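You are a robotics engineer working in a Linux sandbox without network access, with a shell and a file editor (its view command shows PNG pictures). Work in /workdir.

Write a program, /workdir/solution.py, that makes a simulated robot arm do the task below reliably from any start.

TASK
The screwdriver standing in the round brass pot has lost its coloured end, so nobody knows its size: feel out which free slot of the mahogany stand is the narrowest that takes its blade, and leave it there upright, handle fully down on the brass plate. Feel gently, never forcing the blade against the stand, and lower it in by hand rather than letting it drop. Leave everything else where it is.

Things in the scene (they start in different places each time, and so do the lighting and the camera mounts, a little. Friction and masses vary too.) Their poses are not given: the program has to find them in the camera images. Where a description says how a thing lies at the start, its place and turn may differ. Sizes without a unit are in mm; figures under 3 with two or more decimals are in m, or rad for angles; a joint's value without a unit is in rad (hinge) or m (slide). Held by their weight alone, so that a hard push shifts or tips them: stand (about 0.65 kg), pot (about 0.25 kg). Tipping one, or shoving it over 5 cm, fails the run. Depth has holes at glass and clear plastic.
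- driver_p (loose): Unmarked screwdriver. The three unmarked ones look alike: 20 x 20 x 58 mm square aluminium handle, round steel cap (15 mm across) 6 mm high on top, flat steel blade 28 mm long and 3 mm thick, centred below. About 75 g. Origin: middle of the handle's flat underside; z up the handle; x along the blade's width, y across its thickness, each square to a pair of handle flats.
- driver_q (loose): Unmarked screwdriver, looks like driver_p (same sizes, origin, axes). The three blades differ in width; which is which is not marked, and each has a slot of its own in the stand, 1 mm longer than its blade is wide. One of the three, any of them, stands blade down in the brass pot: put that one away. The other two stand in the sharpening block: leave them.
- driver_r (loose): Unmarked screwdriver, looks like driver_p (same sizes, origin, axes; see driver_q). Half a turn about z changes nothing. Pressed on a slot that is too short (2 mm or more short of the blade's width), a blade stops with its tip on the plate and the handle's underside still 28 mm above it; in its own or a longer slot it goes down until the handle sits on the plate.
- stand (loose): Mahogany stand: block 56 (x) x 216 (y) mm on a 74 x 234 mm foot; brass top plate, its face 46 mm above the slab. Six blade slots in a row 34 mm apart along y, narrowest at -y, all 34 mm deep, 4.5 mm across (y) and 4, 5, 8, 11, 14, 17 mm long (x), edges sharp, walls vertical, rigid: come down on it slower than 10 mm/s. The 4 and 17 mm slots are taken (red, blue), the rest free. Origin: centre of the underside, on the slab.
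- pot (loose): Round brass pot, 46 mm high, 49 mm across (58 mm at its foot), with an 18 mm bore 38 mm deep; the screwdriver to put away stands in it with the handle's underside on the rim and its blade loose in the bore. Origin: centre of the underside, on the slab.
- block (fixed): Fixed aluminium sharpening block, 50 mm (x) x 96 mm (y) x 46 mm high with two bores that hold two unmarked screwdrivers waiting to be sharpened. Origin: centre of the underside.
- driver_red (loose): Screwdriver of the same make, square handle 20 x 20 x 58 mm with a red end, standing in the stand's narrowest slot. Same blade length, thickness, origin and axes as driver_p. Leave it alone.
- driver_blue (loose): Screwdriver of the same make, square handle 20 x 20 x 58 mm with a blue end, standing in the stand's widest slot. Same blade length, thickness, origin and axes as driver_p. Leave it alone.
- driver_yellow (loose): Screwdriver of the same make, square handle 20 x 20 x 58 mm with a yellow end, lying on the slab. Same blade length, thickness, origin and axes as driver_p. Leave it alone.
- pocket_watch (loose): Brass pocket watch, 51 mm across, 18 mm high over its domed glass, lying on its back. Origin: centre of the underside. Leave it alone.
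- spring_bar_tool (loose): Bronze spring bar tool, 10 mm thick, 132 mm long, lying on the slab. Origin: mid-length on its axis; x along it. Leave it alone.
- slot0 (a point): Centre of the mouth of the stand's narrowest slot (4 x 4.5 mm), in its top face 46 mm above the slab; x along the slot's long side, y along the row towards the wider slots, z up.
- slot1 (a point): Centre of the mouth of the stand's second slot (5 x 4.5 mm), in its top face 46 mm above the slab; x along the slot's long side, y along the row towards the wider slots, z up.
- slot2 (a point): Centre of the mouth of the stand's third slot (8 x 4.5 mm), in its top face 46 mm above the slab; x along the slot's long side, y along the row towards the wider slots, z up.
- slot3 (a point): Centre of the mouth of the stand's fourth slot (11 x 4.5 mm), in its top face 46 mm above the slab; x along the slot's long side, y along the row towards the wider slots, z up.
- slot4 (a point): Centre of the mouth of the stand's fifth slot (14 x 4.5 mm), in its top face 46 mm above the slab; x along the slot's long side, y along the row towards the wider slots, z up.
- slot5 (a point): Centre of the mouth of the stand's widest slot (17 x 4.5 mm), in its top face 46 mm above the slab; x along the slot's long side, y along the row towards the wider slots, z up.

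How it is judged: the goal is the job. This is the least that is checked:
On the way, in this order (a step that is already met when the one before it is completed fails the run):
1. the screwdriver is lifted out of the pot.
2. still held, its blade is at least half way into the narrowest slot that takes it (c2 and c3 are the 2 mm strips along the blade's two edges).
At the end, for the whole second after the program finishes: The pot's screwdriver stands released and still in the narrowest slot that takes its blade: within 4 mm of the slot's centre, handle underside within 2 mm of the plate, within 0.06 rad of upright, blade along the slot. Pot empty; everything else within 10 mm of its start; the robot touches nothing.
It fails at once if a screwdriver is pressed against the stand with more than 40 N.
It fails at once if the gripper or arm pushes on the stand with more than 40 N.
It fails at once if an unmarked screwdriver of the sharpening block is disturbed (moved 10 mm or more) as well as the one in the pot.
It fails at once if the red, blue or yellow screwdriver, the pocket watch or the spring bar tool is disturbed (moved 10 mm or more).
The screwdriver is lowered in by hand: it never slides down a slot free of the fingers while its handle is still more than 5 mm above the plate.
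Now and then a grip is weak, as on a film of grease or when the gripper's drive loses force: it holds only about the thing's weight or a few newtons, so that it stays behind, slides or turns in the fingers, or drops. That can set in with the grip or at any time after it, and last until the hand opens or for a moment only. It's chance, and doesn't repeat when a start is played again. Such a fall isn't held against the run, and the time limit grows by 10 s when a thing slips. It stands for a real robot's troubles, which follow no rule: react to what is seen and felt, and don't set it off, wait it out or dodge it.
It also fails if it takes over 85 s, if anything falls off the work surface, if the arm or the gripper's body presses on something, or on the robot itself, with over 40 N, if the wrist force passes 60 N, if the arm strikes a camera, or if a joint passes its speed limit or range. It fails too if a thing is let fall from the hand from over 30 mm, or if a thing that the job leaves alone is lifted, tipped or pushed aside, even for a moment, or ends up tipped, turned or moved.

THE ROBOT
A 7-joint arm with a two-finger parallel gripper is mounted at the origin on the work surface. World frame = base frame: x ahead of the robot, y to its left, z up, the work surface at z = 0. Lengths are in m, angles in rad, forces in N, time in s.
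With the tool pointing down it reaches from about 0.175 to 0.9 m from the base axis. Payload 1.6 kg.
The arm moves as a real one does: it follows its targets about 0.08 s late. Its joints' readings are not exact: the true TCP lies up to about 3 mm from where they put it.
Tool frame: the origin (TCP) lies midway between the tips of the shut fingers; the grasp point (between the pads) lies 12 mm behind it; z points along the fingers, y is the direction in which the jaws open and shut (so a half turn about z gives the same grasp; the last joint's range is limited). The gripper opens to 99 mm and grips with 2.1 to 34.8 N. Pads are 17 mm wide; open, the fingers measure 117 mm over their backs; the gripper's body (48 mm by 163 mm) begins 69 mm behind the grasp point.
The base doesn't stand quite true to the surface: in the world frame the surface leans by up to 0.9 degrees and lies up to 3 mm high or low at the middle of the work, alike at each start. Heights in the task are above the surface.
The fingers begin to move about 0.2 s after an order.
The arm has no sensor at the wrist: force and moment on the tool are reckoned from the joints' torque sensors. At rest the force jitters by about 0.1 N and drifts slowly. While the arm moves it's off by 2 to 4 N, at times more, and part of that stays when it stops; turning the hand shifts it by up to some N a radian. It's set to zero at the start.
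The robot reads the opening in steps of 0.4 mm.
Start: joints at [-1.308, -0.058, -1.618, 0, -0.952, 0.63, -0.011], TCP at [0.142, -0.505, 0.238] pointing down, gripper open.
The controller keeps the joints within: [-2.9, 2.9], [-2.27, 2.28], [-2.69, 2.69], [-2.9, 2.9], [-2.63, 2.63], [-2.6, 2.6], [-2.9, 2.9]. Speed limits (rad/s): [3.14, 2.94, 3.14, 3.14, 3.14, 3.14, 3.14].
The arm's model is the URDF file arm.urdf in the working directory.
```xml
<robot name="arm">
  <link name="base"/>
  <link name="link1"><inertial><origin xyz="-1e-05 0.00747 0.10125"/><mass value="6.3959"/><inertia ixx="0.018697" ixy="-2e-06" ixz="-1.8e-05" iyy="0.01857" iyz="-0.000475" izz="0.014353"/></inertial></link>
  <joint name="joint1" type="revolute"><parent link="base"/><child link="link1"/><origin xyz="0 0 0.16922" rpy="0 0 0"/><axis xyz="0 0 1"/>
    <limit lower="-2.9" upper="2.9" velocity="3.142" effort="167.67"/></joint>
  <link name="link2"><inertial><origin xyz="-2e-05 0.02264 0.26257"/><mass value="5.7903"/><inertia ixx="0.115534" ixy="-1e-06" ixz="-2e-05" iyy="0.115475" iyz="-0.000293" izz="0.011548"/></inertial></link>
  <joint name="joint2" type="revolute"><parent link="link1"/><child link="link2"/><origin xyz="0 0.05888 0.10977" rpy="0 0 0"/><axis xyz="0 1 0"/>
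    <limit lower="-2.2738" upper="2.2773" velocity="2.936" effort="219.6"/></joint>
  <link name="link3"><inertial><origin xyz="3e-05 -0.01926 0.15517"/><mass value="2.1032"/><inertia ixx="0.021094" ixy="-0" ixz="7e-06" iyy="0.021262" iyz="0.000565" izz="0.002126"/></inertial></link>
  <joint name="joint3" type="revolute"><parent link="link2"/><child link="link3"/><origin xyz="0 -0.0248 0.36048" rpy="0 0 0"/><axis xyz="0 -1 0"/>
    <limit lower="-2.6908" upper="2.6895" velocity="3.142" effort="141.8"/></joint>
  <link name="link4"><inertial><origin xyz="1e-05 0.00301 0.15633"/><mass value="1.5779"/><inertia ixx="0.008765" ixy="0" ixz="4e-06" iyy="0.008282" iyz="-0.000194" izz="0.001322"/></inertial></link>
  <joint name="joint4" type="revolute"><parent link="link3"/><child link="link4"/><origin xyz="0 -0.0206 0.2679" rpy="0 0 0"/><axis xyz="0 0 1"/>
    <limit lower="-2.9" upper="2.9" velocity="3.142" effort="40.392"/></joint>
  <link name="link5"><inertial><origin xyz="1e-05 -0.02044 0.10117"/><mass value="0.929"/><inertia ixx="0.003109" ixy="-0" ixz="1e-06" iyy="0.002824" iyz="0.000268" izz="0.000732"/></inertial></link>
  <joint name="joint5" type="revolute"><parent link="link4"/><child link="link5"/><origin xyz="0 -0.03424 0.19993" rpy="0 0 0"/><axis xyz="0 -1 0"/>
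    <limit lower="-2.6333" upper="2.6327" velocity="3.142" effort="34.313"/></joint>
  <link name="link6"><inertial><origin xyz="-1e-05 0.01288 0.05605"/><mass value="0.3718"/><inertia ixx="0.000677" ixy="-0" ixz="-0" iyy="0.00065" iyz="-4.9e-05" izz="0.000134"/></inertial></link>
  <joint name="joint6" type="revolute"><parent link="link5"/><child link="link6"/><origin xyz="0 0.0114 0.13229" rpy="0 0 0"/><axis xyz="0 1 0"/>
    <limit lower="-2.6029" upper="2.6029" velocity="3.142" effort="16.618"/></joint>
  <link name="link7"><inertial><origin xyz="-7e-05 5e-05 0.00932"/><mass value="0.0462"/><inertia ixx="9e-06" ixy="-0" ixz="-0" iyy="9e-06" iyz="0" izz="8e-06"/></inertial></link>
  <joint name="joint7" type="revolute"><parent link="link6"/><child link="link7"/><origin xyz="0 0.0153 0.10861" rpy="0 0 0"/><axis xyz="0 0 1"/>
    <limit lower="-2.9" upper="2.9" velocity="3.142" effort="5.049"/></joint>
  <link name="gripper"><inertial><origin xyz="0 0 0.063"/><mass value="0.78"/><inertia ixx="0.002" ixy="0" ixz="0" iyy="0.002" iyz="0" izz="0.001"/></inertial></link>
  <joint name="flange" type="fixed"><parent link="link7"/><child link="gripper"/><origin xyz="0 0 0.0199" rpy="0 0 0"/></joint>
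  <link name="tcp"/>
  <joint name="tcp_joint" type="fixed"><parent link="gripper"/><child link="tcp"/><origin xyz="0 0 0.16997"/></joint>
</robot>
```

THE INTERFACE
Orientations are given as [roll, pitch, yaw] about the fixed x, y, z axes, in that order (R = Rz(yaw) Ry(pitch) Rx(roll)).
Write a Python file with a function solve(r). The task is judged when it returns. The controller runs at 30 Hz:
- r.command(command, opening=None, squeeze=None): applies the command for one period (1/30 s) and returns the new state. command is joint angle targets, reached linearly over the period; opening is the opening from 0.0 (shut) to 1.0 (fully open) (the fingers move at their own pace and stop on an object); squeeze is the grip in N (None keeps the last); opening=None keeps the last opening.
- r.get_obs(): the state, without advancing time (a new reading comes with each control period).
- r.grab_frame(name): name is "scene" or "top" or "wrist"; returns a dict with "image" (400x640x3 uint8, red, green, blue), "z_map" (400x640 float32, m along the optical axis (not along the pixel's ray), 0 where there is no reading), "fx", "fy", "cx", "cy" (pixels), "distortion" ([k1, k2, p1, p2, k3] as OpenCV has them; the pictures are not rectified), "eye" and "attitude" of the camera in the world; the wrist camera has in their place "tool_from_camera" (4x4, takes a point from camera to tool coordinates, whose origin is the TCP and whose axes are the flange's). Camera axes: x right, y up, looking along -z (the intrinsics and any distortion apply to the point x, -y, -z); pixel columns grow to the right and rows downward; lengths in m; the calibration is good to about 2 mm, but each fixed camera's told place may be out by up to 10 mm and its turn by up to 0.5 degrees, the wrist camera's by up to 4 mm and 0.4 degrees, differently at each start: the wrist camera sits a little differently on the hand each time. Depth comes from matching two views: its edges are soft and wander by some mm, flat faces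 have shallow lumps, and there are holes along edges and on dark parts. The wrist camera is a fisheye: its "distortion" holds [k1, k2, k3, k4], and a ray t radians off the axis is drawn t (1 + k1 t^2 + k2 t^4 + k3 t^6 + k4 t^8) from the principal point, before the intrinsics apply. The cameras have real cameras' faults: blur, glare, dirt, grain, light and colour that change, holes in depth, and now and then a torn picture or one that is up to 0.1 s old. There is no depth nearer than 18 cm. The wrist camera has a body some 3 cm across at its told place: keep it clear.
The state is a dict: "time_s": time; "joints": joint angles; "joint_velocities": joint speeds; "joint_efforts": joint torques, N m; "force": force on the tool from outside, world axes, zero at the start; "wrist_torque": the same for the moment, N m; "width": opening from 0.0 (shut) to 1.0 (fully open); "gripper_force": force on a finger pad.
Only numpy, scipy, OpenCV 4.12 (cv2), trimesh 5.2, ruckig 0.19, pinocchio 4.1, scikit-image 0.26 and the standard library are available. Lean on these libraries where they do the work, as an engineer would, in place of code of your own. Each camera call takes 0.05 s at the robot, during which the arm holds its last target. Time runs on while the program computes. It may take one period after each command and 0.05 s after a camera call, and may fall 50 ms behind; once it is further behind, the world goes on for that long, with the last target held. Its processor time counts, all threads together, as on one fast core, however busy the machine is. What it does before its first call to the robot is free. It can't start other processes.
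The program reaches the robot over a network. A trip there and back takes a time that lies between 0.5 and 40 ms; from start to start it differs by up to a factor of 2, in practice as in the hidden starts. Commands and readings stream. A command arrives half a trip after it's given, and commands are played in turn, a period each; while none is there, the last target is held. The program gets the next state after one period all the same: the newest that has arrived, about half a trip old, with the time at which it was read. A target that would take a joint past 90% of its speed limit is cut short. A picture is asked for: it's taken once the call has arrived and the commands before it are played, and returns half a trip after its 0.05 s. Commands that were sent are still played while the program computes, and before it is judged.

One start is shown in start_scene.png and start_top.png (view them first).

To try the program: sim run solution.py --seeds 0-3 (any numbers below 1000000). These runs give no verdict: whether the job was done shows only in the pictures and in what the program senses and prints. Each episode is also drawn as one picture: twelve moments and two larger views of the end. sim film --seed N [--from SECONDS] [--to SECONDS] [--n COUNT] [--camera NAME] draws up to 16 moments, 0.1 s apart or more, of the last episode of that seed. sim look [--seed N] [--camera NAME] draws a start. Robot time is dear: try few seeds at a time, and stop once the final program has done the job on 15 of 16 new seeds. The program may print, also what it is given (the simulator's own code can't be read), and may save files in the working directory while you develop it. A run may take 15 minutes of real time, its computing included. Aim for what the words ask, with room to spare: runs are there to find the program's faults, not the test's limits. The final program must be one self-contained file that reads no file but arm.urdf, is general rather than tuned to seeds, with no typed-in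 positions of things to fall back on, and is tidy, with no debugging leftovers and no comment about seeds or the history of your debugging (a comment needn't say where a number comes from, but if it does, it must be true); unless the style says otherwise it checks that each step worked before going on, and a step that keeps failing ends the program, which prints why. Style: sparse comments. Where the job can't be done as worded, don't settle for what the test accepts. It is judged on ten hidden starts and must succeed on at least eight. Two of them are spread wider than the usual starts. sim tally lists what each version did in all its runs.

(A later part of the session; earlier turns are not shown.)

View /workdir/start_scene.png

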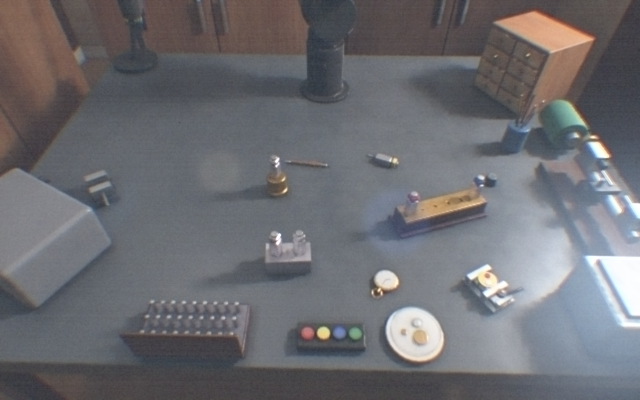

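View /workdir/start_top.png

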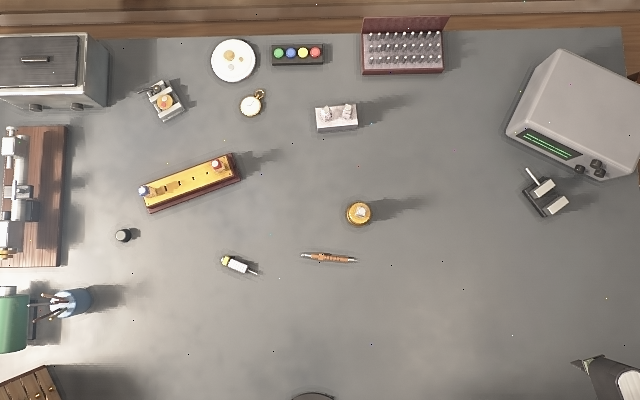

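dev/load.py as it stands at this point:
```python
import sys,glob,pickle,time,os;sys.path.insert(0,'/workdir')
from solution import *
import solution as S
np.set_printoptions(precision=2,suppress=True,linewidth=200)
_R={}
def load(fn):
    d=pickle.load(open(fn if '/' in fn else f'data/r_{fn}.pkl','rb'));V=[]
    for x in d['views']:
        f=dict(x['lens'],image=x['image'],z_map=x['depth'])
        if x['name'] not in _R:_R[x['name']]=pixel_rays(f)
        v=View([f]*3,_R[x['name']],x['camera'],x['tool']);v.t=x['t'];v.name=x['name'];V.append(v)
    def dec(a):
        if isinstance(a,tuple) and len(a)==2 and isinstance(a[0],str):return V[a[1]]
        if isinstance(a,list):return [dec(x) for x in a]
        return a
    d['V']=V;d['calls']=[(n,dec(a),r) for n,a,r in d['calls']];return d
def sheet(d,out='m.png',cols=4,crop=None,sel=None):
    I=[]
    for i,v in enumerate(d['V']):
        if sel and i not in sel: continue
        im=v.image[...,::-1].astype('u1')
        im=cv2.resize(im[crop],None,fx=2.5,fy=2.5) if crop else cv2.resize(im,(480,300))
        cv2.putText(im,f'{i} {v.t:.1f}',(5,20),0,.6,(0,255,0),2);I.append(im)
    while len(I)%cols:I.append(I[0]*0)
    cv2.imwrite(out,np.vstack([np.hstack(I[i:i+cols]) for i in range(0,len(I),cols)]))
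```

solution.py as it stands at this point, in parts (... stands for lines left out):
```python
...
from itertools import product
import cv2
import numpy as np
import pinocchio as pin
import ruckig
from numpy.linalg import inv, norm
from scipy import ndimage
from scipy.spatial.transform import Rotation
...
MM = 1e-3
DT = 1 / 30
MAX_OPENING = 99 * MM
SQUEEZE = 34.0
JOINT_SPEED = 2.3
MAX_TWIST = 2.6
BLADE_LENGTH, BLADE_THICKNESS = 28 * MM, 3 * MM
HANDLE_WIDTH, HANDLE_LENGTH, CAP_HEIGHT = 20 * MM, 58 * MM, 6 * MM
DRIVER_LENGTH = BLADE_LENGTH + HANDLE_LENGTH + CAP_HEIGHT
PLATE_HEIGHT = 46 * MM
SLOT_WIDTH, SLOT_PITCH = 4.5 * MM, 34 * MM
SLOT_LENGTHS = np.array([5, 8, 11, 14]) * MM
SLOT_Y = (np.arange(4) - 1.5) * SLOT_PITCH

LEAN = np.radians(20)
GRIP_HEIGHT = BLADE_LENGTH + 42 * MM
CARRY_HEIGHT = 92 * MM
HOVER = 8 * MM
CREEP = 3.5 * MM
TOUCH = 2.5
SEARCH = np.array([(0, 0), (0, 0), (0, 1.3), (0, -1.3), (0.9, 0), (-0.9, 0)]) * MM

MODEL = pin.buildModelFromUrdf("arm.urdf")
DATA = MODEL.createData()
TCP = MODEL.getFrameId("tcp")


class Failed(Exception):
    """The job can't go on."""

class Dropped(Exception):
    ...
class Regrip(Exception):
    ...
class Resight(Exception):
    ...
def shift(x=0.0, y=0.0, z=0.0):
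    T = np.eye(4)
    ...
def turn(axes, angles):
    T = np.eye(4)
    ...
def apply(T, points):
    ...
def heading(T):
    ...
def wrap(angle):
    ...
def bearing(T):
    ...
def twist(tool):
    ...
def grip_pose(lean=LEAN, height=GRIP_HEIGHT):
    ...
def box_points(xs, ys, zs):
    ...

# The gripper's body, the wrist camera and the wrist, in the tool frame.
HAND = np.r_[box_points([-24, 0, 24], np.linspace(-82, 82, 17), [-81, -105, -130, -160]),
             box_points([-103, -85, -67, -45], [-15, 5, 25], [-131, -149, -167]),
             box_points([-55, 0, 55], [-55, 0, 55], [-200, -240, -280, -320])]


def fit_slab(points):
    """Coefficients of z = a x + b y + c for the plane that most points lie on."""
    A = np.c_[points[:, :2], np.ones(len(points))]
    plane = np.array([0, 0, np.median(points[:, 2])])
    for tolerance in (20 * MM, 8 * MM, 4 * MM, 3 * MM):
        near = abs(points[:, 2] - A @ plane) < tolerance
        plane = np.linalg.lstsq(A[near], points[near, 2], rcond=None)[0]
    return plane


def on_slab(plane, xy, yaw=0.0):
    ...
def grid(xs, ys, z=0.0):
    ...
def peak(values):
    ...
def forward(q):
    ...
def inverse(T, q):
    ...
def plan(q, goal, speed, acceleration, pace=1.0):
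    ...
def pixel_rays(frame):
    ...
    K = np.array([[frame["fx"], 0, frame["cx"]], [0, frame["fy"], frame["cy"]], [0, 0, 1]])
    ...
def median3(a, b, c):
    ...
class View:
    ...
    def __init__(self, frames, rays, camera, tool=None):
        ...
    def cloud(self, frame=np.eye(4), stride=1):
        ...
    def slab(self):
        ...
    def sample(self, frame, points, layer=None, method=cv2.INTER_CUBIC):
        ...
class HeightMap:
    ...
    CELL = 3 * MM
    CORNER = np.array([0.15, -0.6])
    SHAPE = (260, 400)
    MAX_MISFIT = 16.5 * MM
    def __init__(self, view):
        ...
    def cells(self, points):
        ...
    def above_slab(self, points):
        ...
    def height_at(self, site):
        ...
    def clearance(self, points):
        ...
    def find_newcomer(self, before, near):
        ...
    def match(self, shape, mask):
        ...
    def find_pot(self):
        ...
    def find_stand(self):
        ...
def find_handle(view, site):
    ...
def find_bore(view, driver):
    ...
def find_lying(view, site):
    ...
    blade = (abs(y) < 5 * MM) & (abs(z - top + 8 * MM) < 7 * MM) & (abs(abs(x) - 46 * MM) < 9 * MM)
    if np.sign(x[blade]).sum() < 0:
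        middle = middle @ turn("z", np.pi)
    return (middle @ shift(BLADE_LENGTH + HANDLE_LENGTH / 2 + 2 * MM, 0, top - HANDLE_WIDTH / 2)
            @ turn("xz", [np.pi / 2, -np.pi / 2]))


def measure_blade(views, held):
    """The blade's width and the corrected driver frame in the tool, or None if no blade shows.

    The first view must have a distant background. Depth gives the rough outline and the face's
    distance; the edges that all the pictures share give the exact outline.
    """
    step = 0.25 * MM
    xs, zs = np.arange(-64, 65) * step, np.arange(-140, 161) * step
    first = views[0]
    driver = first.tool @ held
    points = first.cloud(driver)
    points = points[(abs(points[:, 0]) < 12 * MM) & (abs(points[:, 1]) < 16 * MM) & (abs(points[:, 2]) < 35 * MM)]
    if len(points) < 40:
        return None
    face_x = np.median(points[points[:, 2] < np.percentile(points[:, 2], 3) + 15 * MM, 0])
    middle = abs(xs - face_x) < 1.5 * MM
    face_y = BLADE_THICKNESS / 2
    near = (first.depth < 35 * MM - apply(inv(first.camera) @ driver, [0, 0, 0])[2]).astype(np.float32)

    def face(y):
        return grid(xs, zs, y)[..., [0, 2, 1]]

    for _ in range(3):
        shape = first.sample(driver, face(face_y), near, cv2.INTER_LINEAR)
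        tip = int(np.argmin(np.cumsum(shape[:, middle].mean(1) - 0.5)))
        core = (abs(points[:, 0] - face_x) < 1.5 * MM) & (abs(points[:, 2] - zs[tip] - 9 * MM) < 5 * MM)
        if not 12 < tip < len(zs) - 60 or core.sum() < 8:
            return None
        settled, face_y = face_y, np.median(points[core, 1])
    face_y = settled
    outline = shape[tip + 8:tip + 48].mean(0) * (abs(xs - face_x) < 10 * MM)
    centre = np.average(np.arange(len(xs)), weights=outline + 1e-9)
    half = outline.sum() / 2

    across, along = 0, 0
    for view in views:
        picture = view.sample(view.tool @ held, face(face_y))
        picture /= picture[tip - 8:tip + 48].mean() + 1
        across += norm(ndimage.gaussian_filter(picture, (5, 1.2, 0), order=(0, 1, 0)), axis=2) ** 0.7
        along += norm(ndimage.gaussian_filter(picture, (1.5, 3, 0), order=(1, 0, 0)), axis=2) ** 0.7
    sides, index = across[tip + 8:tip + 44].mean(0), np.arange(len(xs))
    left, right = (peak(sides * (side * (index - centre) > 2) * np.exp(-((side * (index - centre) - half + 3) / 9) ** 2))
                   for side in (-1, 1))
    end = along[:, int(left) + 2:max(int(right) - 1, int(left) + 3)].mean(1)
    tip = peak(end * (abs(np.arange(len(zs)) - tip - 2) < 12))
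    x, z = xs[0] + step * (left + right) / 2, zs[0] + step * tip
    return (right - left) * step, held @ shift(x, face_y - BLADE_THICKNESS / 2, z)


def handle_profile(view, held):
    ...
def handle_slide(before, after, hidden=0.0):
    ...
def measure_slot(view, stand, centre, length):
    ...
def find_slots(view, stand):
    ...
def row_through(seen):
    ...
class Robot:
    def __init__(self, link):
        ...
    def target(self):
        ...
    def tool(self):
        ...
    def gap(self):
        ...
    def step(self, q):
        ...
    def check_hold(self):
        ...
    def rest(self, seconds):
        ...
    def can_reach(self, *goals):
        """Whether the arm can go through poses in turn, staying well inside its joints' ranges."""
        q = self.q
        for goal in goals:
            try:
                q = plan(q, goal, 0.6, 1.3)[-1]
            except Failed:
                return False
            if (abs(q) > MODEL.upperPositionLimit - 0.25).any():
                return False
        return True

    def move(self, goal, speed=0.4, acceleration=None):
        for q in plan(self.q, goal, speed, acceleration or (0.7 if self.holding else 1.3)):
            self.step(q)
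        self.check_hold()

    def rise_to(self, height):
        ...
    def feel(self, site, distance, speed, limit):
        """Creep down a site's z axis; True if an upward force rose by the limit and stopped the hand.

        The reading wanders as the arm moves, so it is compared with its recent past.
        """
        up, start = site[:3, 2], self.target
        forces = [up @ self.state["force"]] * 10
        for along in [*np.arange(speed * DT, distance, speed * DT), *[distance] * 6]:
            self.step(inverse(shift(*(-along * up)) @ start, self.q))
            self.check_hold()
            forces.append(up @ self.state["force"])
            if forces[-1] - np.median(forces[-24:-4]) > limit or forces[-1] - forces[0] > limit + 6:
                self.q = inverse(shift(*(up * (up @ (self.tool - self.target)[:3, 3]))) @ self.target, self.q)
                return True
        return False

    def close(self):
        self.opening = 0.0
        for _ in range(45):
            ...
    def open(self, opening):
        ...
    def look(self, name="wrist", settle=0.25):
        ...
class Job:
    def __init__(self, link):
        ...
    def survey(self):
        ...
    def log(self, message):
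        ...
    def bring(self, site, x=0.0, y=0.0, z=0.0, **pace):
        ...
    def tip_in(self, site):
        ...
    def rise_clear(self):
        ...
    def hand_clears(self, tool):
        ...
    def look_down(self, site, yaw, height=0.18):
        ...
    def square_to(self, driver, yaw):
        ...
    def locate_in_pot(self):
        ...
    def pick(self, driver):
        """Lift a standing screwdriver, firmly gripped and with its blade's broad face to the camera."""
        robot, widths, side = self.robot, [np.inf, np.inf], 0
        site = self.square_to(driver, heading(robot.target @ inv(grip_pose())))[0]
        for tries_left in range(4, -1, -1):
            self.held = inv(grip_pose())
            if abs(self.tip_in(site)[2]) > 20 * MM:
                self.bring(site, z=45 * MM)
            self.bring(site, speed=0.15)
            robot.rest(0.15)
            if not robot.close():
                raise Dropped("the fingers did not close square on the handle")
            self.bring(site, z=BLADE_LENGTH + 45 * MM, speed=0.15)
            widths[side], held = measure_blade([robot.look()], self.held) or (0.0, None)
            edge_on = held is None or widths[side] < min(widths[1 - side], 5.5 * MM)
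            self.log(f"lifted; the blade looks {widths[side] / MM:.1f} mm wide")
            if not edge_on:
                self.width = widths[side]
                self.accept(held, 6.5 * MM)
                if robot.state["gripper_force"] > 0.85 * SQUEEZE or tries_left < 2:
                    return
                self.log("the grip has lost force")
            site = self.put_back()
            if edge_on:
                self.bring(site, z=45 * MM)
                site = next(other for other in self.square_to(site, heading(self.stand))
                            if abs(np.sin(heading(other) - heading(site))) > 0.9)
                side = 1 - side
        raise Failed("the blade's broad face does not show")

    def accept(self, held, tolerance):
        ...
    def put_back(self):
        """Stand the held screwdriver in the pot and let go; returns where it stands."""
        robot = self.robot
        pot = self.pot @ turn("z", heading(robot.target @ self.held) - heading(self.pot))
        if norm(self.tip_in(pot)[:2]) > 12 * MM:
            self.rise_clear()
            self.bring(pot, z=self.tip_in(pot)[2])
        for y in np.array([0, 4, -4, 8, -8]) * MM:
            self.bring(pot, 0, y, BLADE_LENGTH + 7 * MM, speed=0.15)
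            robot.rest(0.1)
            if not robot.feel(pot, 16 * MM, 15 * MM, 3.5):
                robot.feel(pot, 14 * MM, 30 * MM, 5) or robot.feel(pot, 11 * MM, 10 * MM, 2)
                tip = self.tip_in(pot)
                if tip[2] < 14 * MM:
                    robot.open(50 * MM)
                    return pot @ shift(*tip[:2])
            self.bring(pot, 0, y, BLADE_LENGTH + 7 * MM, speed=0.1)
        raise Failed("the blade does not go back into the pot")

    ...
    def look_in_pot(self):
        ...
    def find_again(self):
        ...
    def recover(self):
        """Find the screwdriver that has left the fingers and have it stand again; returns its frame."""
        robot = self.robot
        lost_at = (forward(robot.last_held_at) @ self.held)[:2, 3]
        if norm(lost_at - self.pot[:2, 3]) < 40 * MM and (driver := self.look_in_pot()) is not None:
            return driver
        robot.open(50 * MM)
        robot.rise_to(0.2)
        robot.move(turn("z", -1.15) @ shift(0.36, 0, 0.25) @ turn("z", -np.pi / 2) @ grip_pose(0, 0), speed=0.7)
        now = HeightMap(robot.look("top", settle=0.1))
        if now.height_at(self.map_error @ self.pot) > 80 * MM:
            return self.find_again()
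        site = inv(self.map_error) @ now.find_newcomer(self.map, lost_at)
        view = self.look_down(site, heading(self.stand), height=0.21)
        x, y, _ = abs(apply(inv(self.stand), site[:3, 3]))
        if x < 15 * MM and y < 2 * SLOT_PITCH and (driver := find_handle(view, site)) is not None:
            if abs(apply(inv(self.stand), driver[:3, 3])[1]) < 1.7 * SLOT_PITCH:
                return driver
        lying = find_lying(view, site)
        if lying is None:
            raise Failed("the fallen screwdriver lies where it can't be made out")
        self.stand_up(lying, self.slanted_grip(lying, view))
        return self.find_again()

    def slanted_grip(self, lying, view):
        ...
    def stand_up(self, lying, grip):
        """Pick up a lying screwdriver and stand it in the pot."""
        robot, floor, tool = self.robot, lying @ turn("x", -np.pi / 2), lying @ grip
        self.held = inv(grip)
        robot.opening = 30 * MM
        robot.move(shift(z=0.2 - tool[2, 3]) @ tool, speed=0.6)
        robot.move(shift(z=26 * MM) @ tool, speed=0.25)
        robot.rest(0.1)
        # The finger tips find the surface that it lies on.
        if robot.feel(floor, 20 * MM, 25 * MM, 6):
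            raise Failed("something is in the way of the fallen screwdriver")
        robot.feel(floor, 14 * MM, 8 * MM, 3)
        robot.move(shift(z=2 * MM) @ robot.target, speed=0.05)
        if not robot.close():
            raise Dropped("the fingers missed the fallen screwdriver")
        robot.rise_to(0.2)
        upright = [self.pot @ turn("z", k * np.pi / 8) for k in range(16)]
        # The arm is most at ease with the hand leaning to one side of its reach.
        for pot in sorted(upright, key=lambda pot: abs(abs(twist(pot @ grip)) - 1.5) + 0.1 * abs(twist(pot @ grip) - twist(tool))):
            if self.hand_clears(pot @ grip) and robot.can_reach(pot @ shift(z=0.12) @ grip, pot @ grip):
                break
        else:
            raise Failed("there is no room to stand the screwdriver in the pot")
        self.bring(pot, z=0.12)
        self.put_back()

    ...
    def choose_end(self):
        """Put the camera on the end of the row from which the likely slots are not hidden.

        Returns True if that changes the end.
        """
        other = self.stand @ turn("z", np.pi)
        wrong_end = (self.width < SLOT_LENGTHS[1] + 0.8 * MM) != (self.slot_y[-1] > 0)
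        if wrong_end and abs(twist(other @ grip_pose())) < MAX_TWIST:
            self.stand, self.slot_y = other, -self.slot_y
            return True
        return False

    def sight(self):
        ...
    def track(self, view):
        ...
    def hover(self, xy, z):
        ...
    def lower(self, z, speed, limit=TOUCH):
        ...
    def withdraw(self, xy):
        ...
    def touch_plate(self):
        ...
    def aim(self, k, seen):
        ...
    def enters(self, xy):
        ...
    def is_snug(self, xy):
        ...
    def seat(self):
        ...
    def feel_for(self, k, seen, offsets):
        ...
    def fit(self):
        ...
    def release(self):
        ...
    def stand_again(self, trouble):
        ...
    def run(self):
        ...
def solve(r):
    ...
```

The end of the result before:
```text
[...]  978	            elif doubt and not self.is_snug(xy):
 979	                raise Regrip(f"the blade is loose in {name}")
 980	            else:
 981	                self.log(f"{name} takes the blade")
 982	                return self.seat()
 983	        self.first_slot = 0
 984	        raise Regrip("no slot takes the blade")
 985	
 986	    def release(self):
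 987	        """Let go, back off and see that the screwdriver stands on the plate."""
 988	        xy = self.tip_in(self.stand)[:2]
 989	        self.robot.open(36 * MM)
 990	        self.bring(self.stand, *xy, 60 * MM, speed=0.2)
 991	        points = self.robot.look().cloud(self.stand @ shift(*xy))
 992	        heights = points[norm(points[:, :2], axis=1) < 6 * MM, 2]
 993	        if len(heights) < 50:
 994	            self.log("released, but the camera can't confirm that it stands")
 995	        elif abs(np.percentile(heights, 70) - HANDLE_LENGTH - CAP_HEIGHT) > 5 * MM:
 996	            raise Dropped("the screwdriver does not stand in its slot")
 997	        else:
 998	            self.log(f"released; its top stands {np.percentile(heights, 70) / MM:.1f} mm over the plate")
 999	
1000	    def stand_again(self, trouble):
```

```bash
cd /workdir; python - <<'E'
s=open('solution.py').read()
def rep(a,b,n=1):
    global s
    assert s.count(a)==n,(s.count(a),a)
    s=s.replace(a,b)
def between(a,b,new):
    global s
    i=s.index(a);j=s.index(b,i);s=s[:i]+new+s[j:]
rep("self.bring(site, z=45 * MM)","self.bring(site, z=APPROACH)",2)
between("LEAN = np","MODEL = pin",'''LEAN = np.radians(20)
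GRIP_HEIGHT = BLADE_LENGTH + 42 * MM
APPROACH = 52 * MM
CARRY_HEIGHT = 92 * MM
HOVER = 8 * MM
CREEP = 3.5 * MM  # per second
TOUCH = 2.5  # N
SEARCH = np.array([(0, 0), (0, 0), (0, 1.3), (0, -1.3), (0.9, 0), (-0.9, 0)]) * MM

''')
rep("if wrong_end and abs(twist(other @ grip_pose())) < MAX_TWIST:","if wrong_end and self.robot.can_reach(other @ shift(z=CARRY_HEIGHT) @ grip_pose()):")
rep('''            return True
        self.withdraw(xy)
        return False
''','''            return True
        depth = -self.tip_in(self.stand)[2]
        self.withdraw(xy)
        if depth > 2 * MM:
            raise Resight("the tip is stopped lower than the plate was felt to be")
        return False
''')
between("    face_y = BLADE_THICKNESS / 2\n","    outline = shape",'''    near = (first.depth < 35 * MM - apply(inv(first.camera) @ driver, [0, 0, 0])[2]).astype(np.float32)

    def face(y):
        return grid(xs, zs, y)[..., [0, 2, 1]]

    def silhouette(y):
        shape = first.sample(driver, face(y), near, cv2.INTER_LINEAR)
        return shape, int(np.argmin(np.cumsum(shape[:, middle].mean(1) - 0.5)))

    shape, tip = silhouette(BLADE_THICKNESS / 2)
    for _ in range(2):
        core = (abs(points[:, 0] - face_x) < 1.5 * MM) & (abs(points[:, 2] - zs[tip] - 9 * MM) < 5 * MM)
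        if core.sum() < 8:
            return None
        face_y = np.median(points[core, 1])
        shape, tip = silhouette(face_y)
    if not 12 < tip < len(zs) - 60:
        return None
''')
between("    sides, index = across","    end = along",'''    sides, offset = across[tip + 8:tip + 44].mean(0), np.arange(len(xs)) - centre
    sides *= np.exp(-((abs(offset) - half + 3) / 9) ** 2)
    left, right = peak(sides * (offset < -2)), peak(sides * (offset > 2))
''')
rep('''                robot.feel(pot, 14 * MM, 30 * MM, 5) or robot.feel(pot, 11 * MM, 10 * MM, 2)
''','''                if not robot.feel(pot, 14 * MM, 30 * MM, 5):
                    robot.feel(pot, 11 * MM, 10 * MM, 2)
''')
rep('''        for pot in sorted(upright, key=lambda pot: abs(abs(twist(pot @ grip)) - 1.5) + 0.1 * abs(twist(pot @ grip) - twist(tool))):
''','''        for pot in sorted(upright, key=lambda pot: abs(twist(pot @ grip) - np.copysign(1.5, twist(tool)))):
''')
rep('''        robot.move(turn("z", -1.15) @ shift(0.36, 0, 0.25) @ turn("z", -np.pi / 2) @ grip_pose(0, 0), speed=0.7)
''','''        robot.move(PARKED, speed=0.7)
''')
rep('''

def fit_slab''','''
# Where the arm is out of the top camera's way.
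PARKED = turn("z", -1.15) @ shift(0.36, 0, 0.25) @ turn("z", -np.pi / 2) @ grip_pose(0, 0)


def fit_slab''')
rep('''        x, y, _ = abs(apply(inv(self.stand), site[:3, 3]))
        if x < 15 * MM and y < 2 * SLOT_PITCH and (driver := find_handle(view, site)) is not None:
            if abs(apply(inv(self.stand), driver[:3, 3])[1]) < 1.7 * SLOT_PITCH:
                return driver
''','''        driver = find_handle(view, site)
        if driver is not None:
            x, y, _ = abs(apply(inv(self.stand), driver[:3, 3]))
            if x < 12 * MM and y < 1.8 * SLOT_PITCH:
                return driver  # it has fallen into a free slot
''')
open('solution.py','w').write(s)
E
awk 'length>120{print FILENAME": "FNR}' solution.py
cat > dev/t16.py <<'E'
import sys;sys.path.insert(0,'dev')
from load import *
rng=np.random.default_rng(0);bad=0;worst=np.zeros(7);ends=0
for n in range(250):
    q=np.array([-1.308,-.058,-1.618,0,-.952,.63,-.011])
    pot=shift(rng.uniform(.32,.7),rng.uniform(-.42,0),.022)@turn('z',rng.uniform(-3,3));st=shift(rng.uniform(.38,.7),rng.uniform(-.1,.33),.046)@turn('z',rng.uniform(-.7,.7))
    sq=[s for s in sorted([pot@turn('z',k*np.pi/2) for k in range(4)],key=lambda s:abs(wrap(heading(s)-heading(st)))) if abs(twist(s@grip_pose()))<MAX_TWIST]
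    ld=lambda yaw:shift(*pot[:2,3],.18)@turn('z',yaw)@shift(y=-.076)@grip_pose(0,0);g=grip_pose()
    o=next(x for x in sq if abs(np.sin(heading(x)-heading(sq[0])))>.9)
    G=[ld(bearing(pot)-np.pi/2-.4),ld(heading(sq[0])),sq[0]@shift(z=.05)@g,sq[0]@g]+([o@shift(z=.05)@g,o@g] if n%2 else [])
    s2=st@turn('z',np.pi*(n%3>0));G+=[shift(z=.115)@G[-1]]+[s2@shift(*p)@g for p in[(rng.choice([-.06,.06]),-.01,.092),(0,.02,.07),(0,.051,0),(0,-.051,-.028),(0,-.051,.06)]]
    try:
        for i,T in enumerate(G):
            p=plan(q,T,.5,1.);q=p[-1];worst=np.maximum(worst,abs(p).max(0))
    except Failed as e: bad+=1;print(i,len(G),e,pot[:2,3],st[:2,3],round(heading(st),2),n%3>0)
print(bad,worst)
for fn in sorted(glob.glob('data/r_*'))[:8]:
    for n,a,r in load(fn)['calls']:
        if n=='measure_blade' and r is not None:
            b=measure_blade(*a);print('%.1f>%.1f'%(r[0]*1e3,b[0]*1e3),(inv(r[1])@b[1])[:3,3]*1e3,end=' ')
    print()
E
python dev/t16.py
```

```text
0 [1.31 1.09 2.45 0.37 1.29 1.39 2.71]
10.3>10.3 [-0.  0.  0.] 9.9>9.9 [-0. -0.  0.] 
3.2>3.2 [-0.06 -0.    0.  ] 10.4>10.3 [ 0.03 -0.    0.  ] 10.0>10.1 [-0.01  0.    0.  ] 
3.7>3.7 [-0. -0. -0.] 10.2>10.2 [-0.  0.  0.] 10.1>10.1 [ 0. -0.  0.] 
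10.4>10.4 [-0.01 -0.    0.  ] 9.9>10.0 [ 0.05 -0.    0.  ] 10.4>10.4 [ 0.03 -0.    0.  ] 9.9>10.1 [ 0.04 -0.    0.  ] 
4.1>4.0 [ 0.01 -0.    0.  ] 10.4>10.3 [ 0.01 -0.    0.  ] 10.4>10.4 [ 0.03 -0.    0.  ] 
3.5>3.5 [-0. -0.  0.] 10.3>10.3 [0. 0. 0.] 10.1>10.1 [0. 0. 0.] 
10.4>10.4 [0. 0. 0.] 10.2>10.2 [ 0. -0. -0.] 
3.6>3.6 [ 0.01 -0.    0.  ] 8.4>8.7 [ 0.16  0.   -0.  ] 10.6>10.6 [-0.02 -0.   -0.  ]
```

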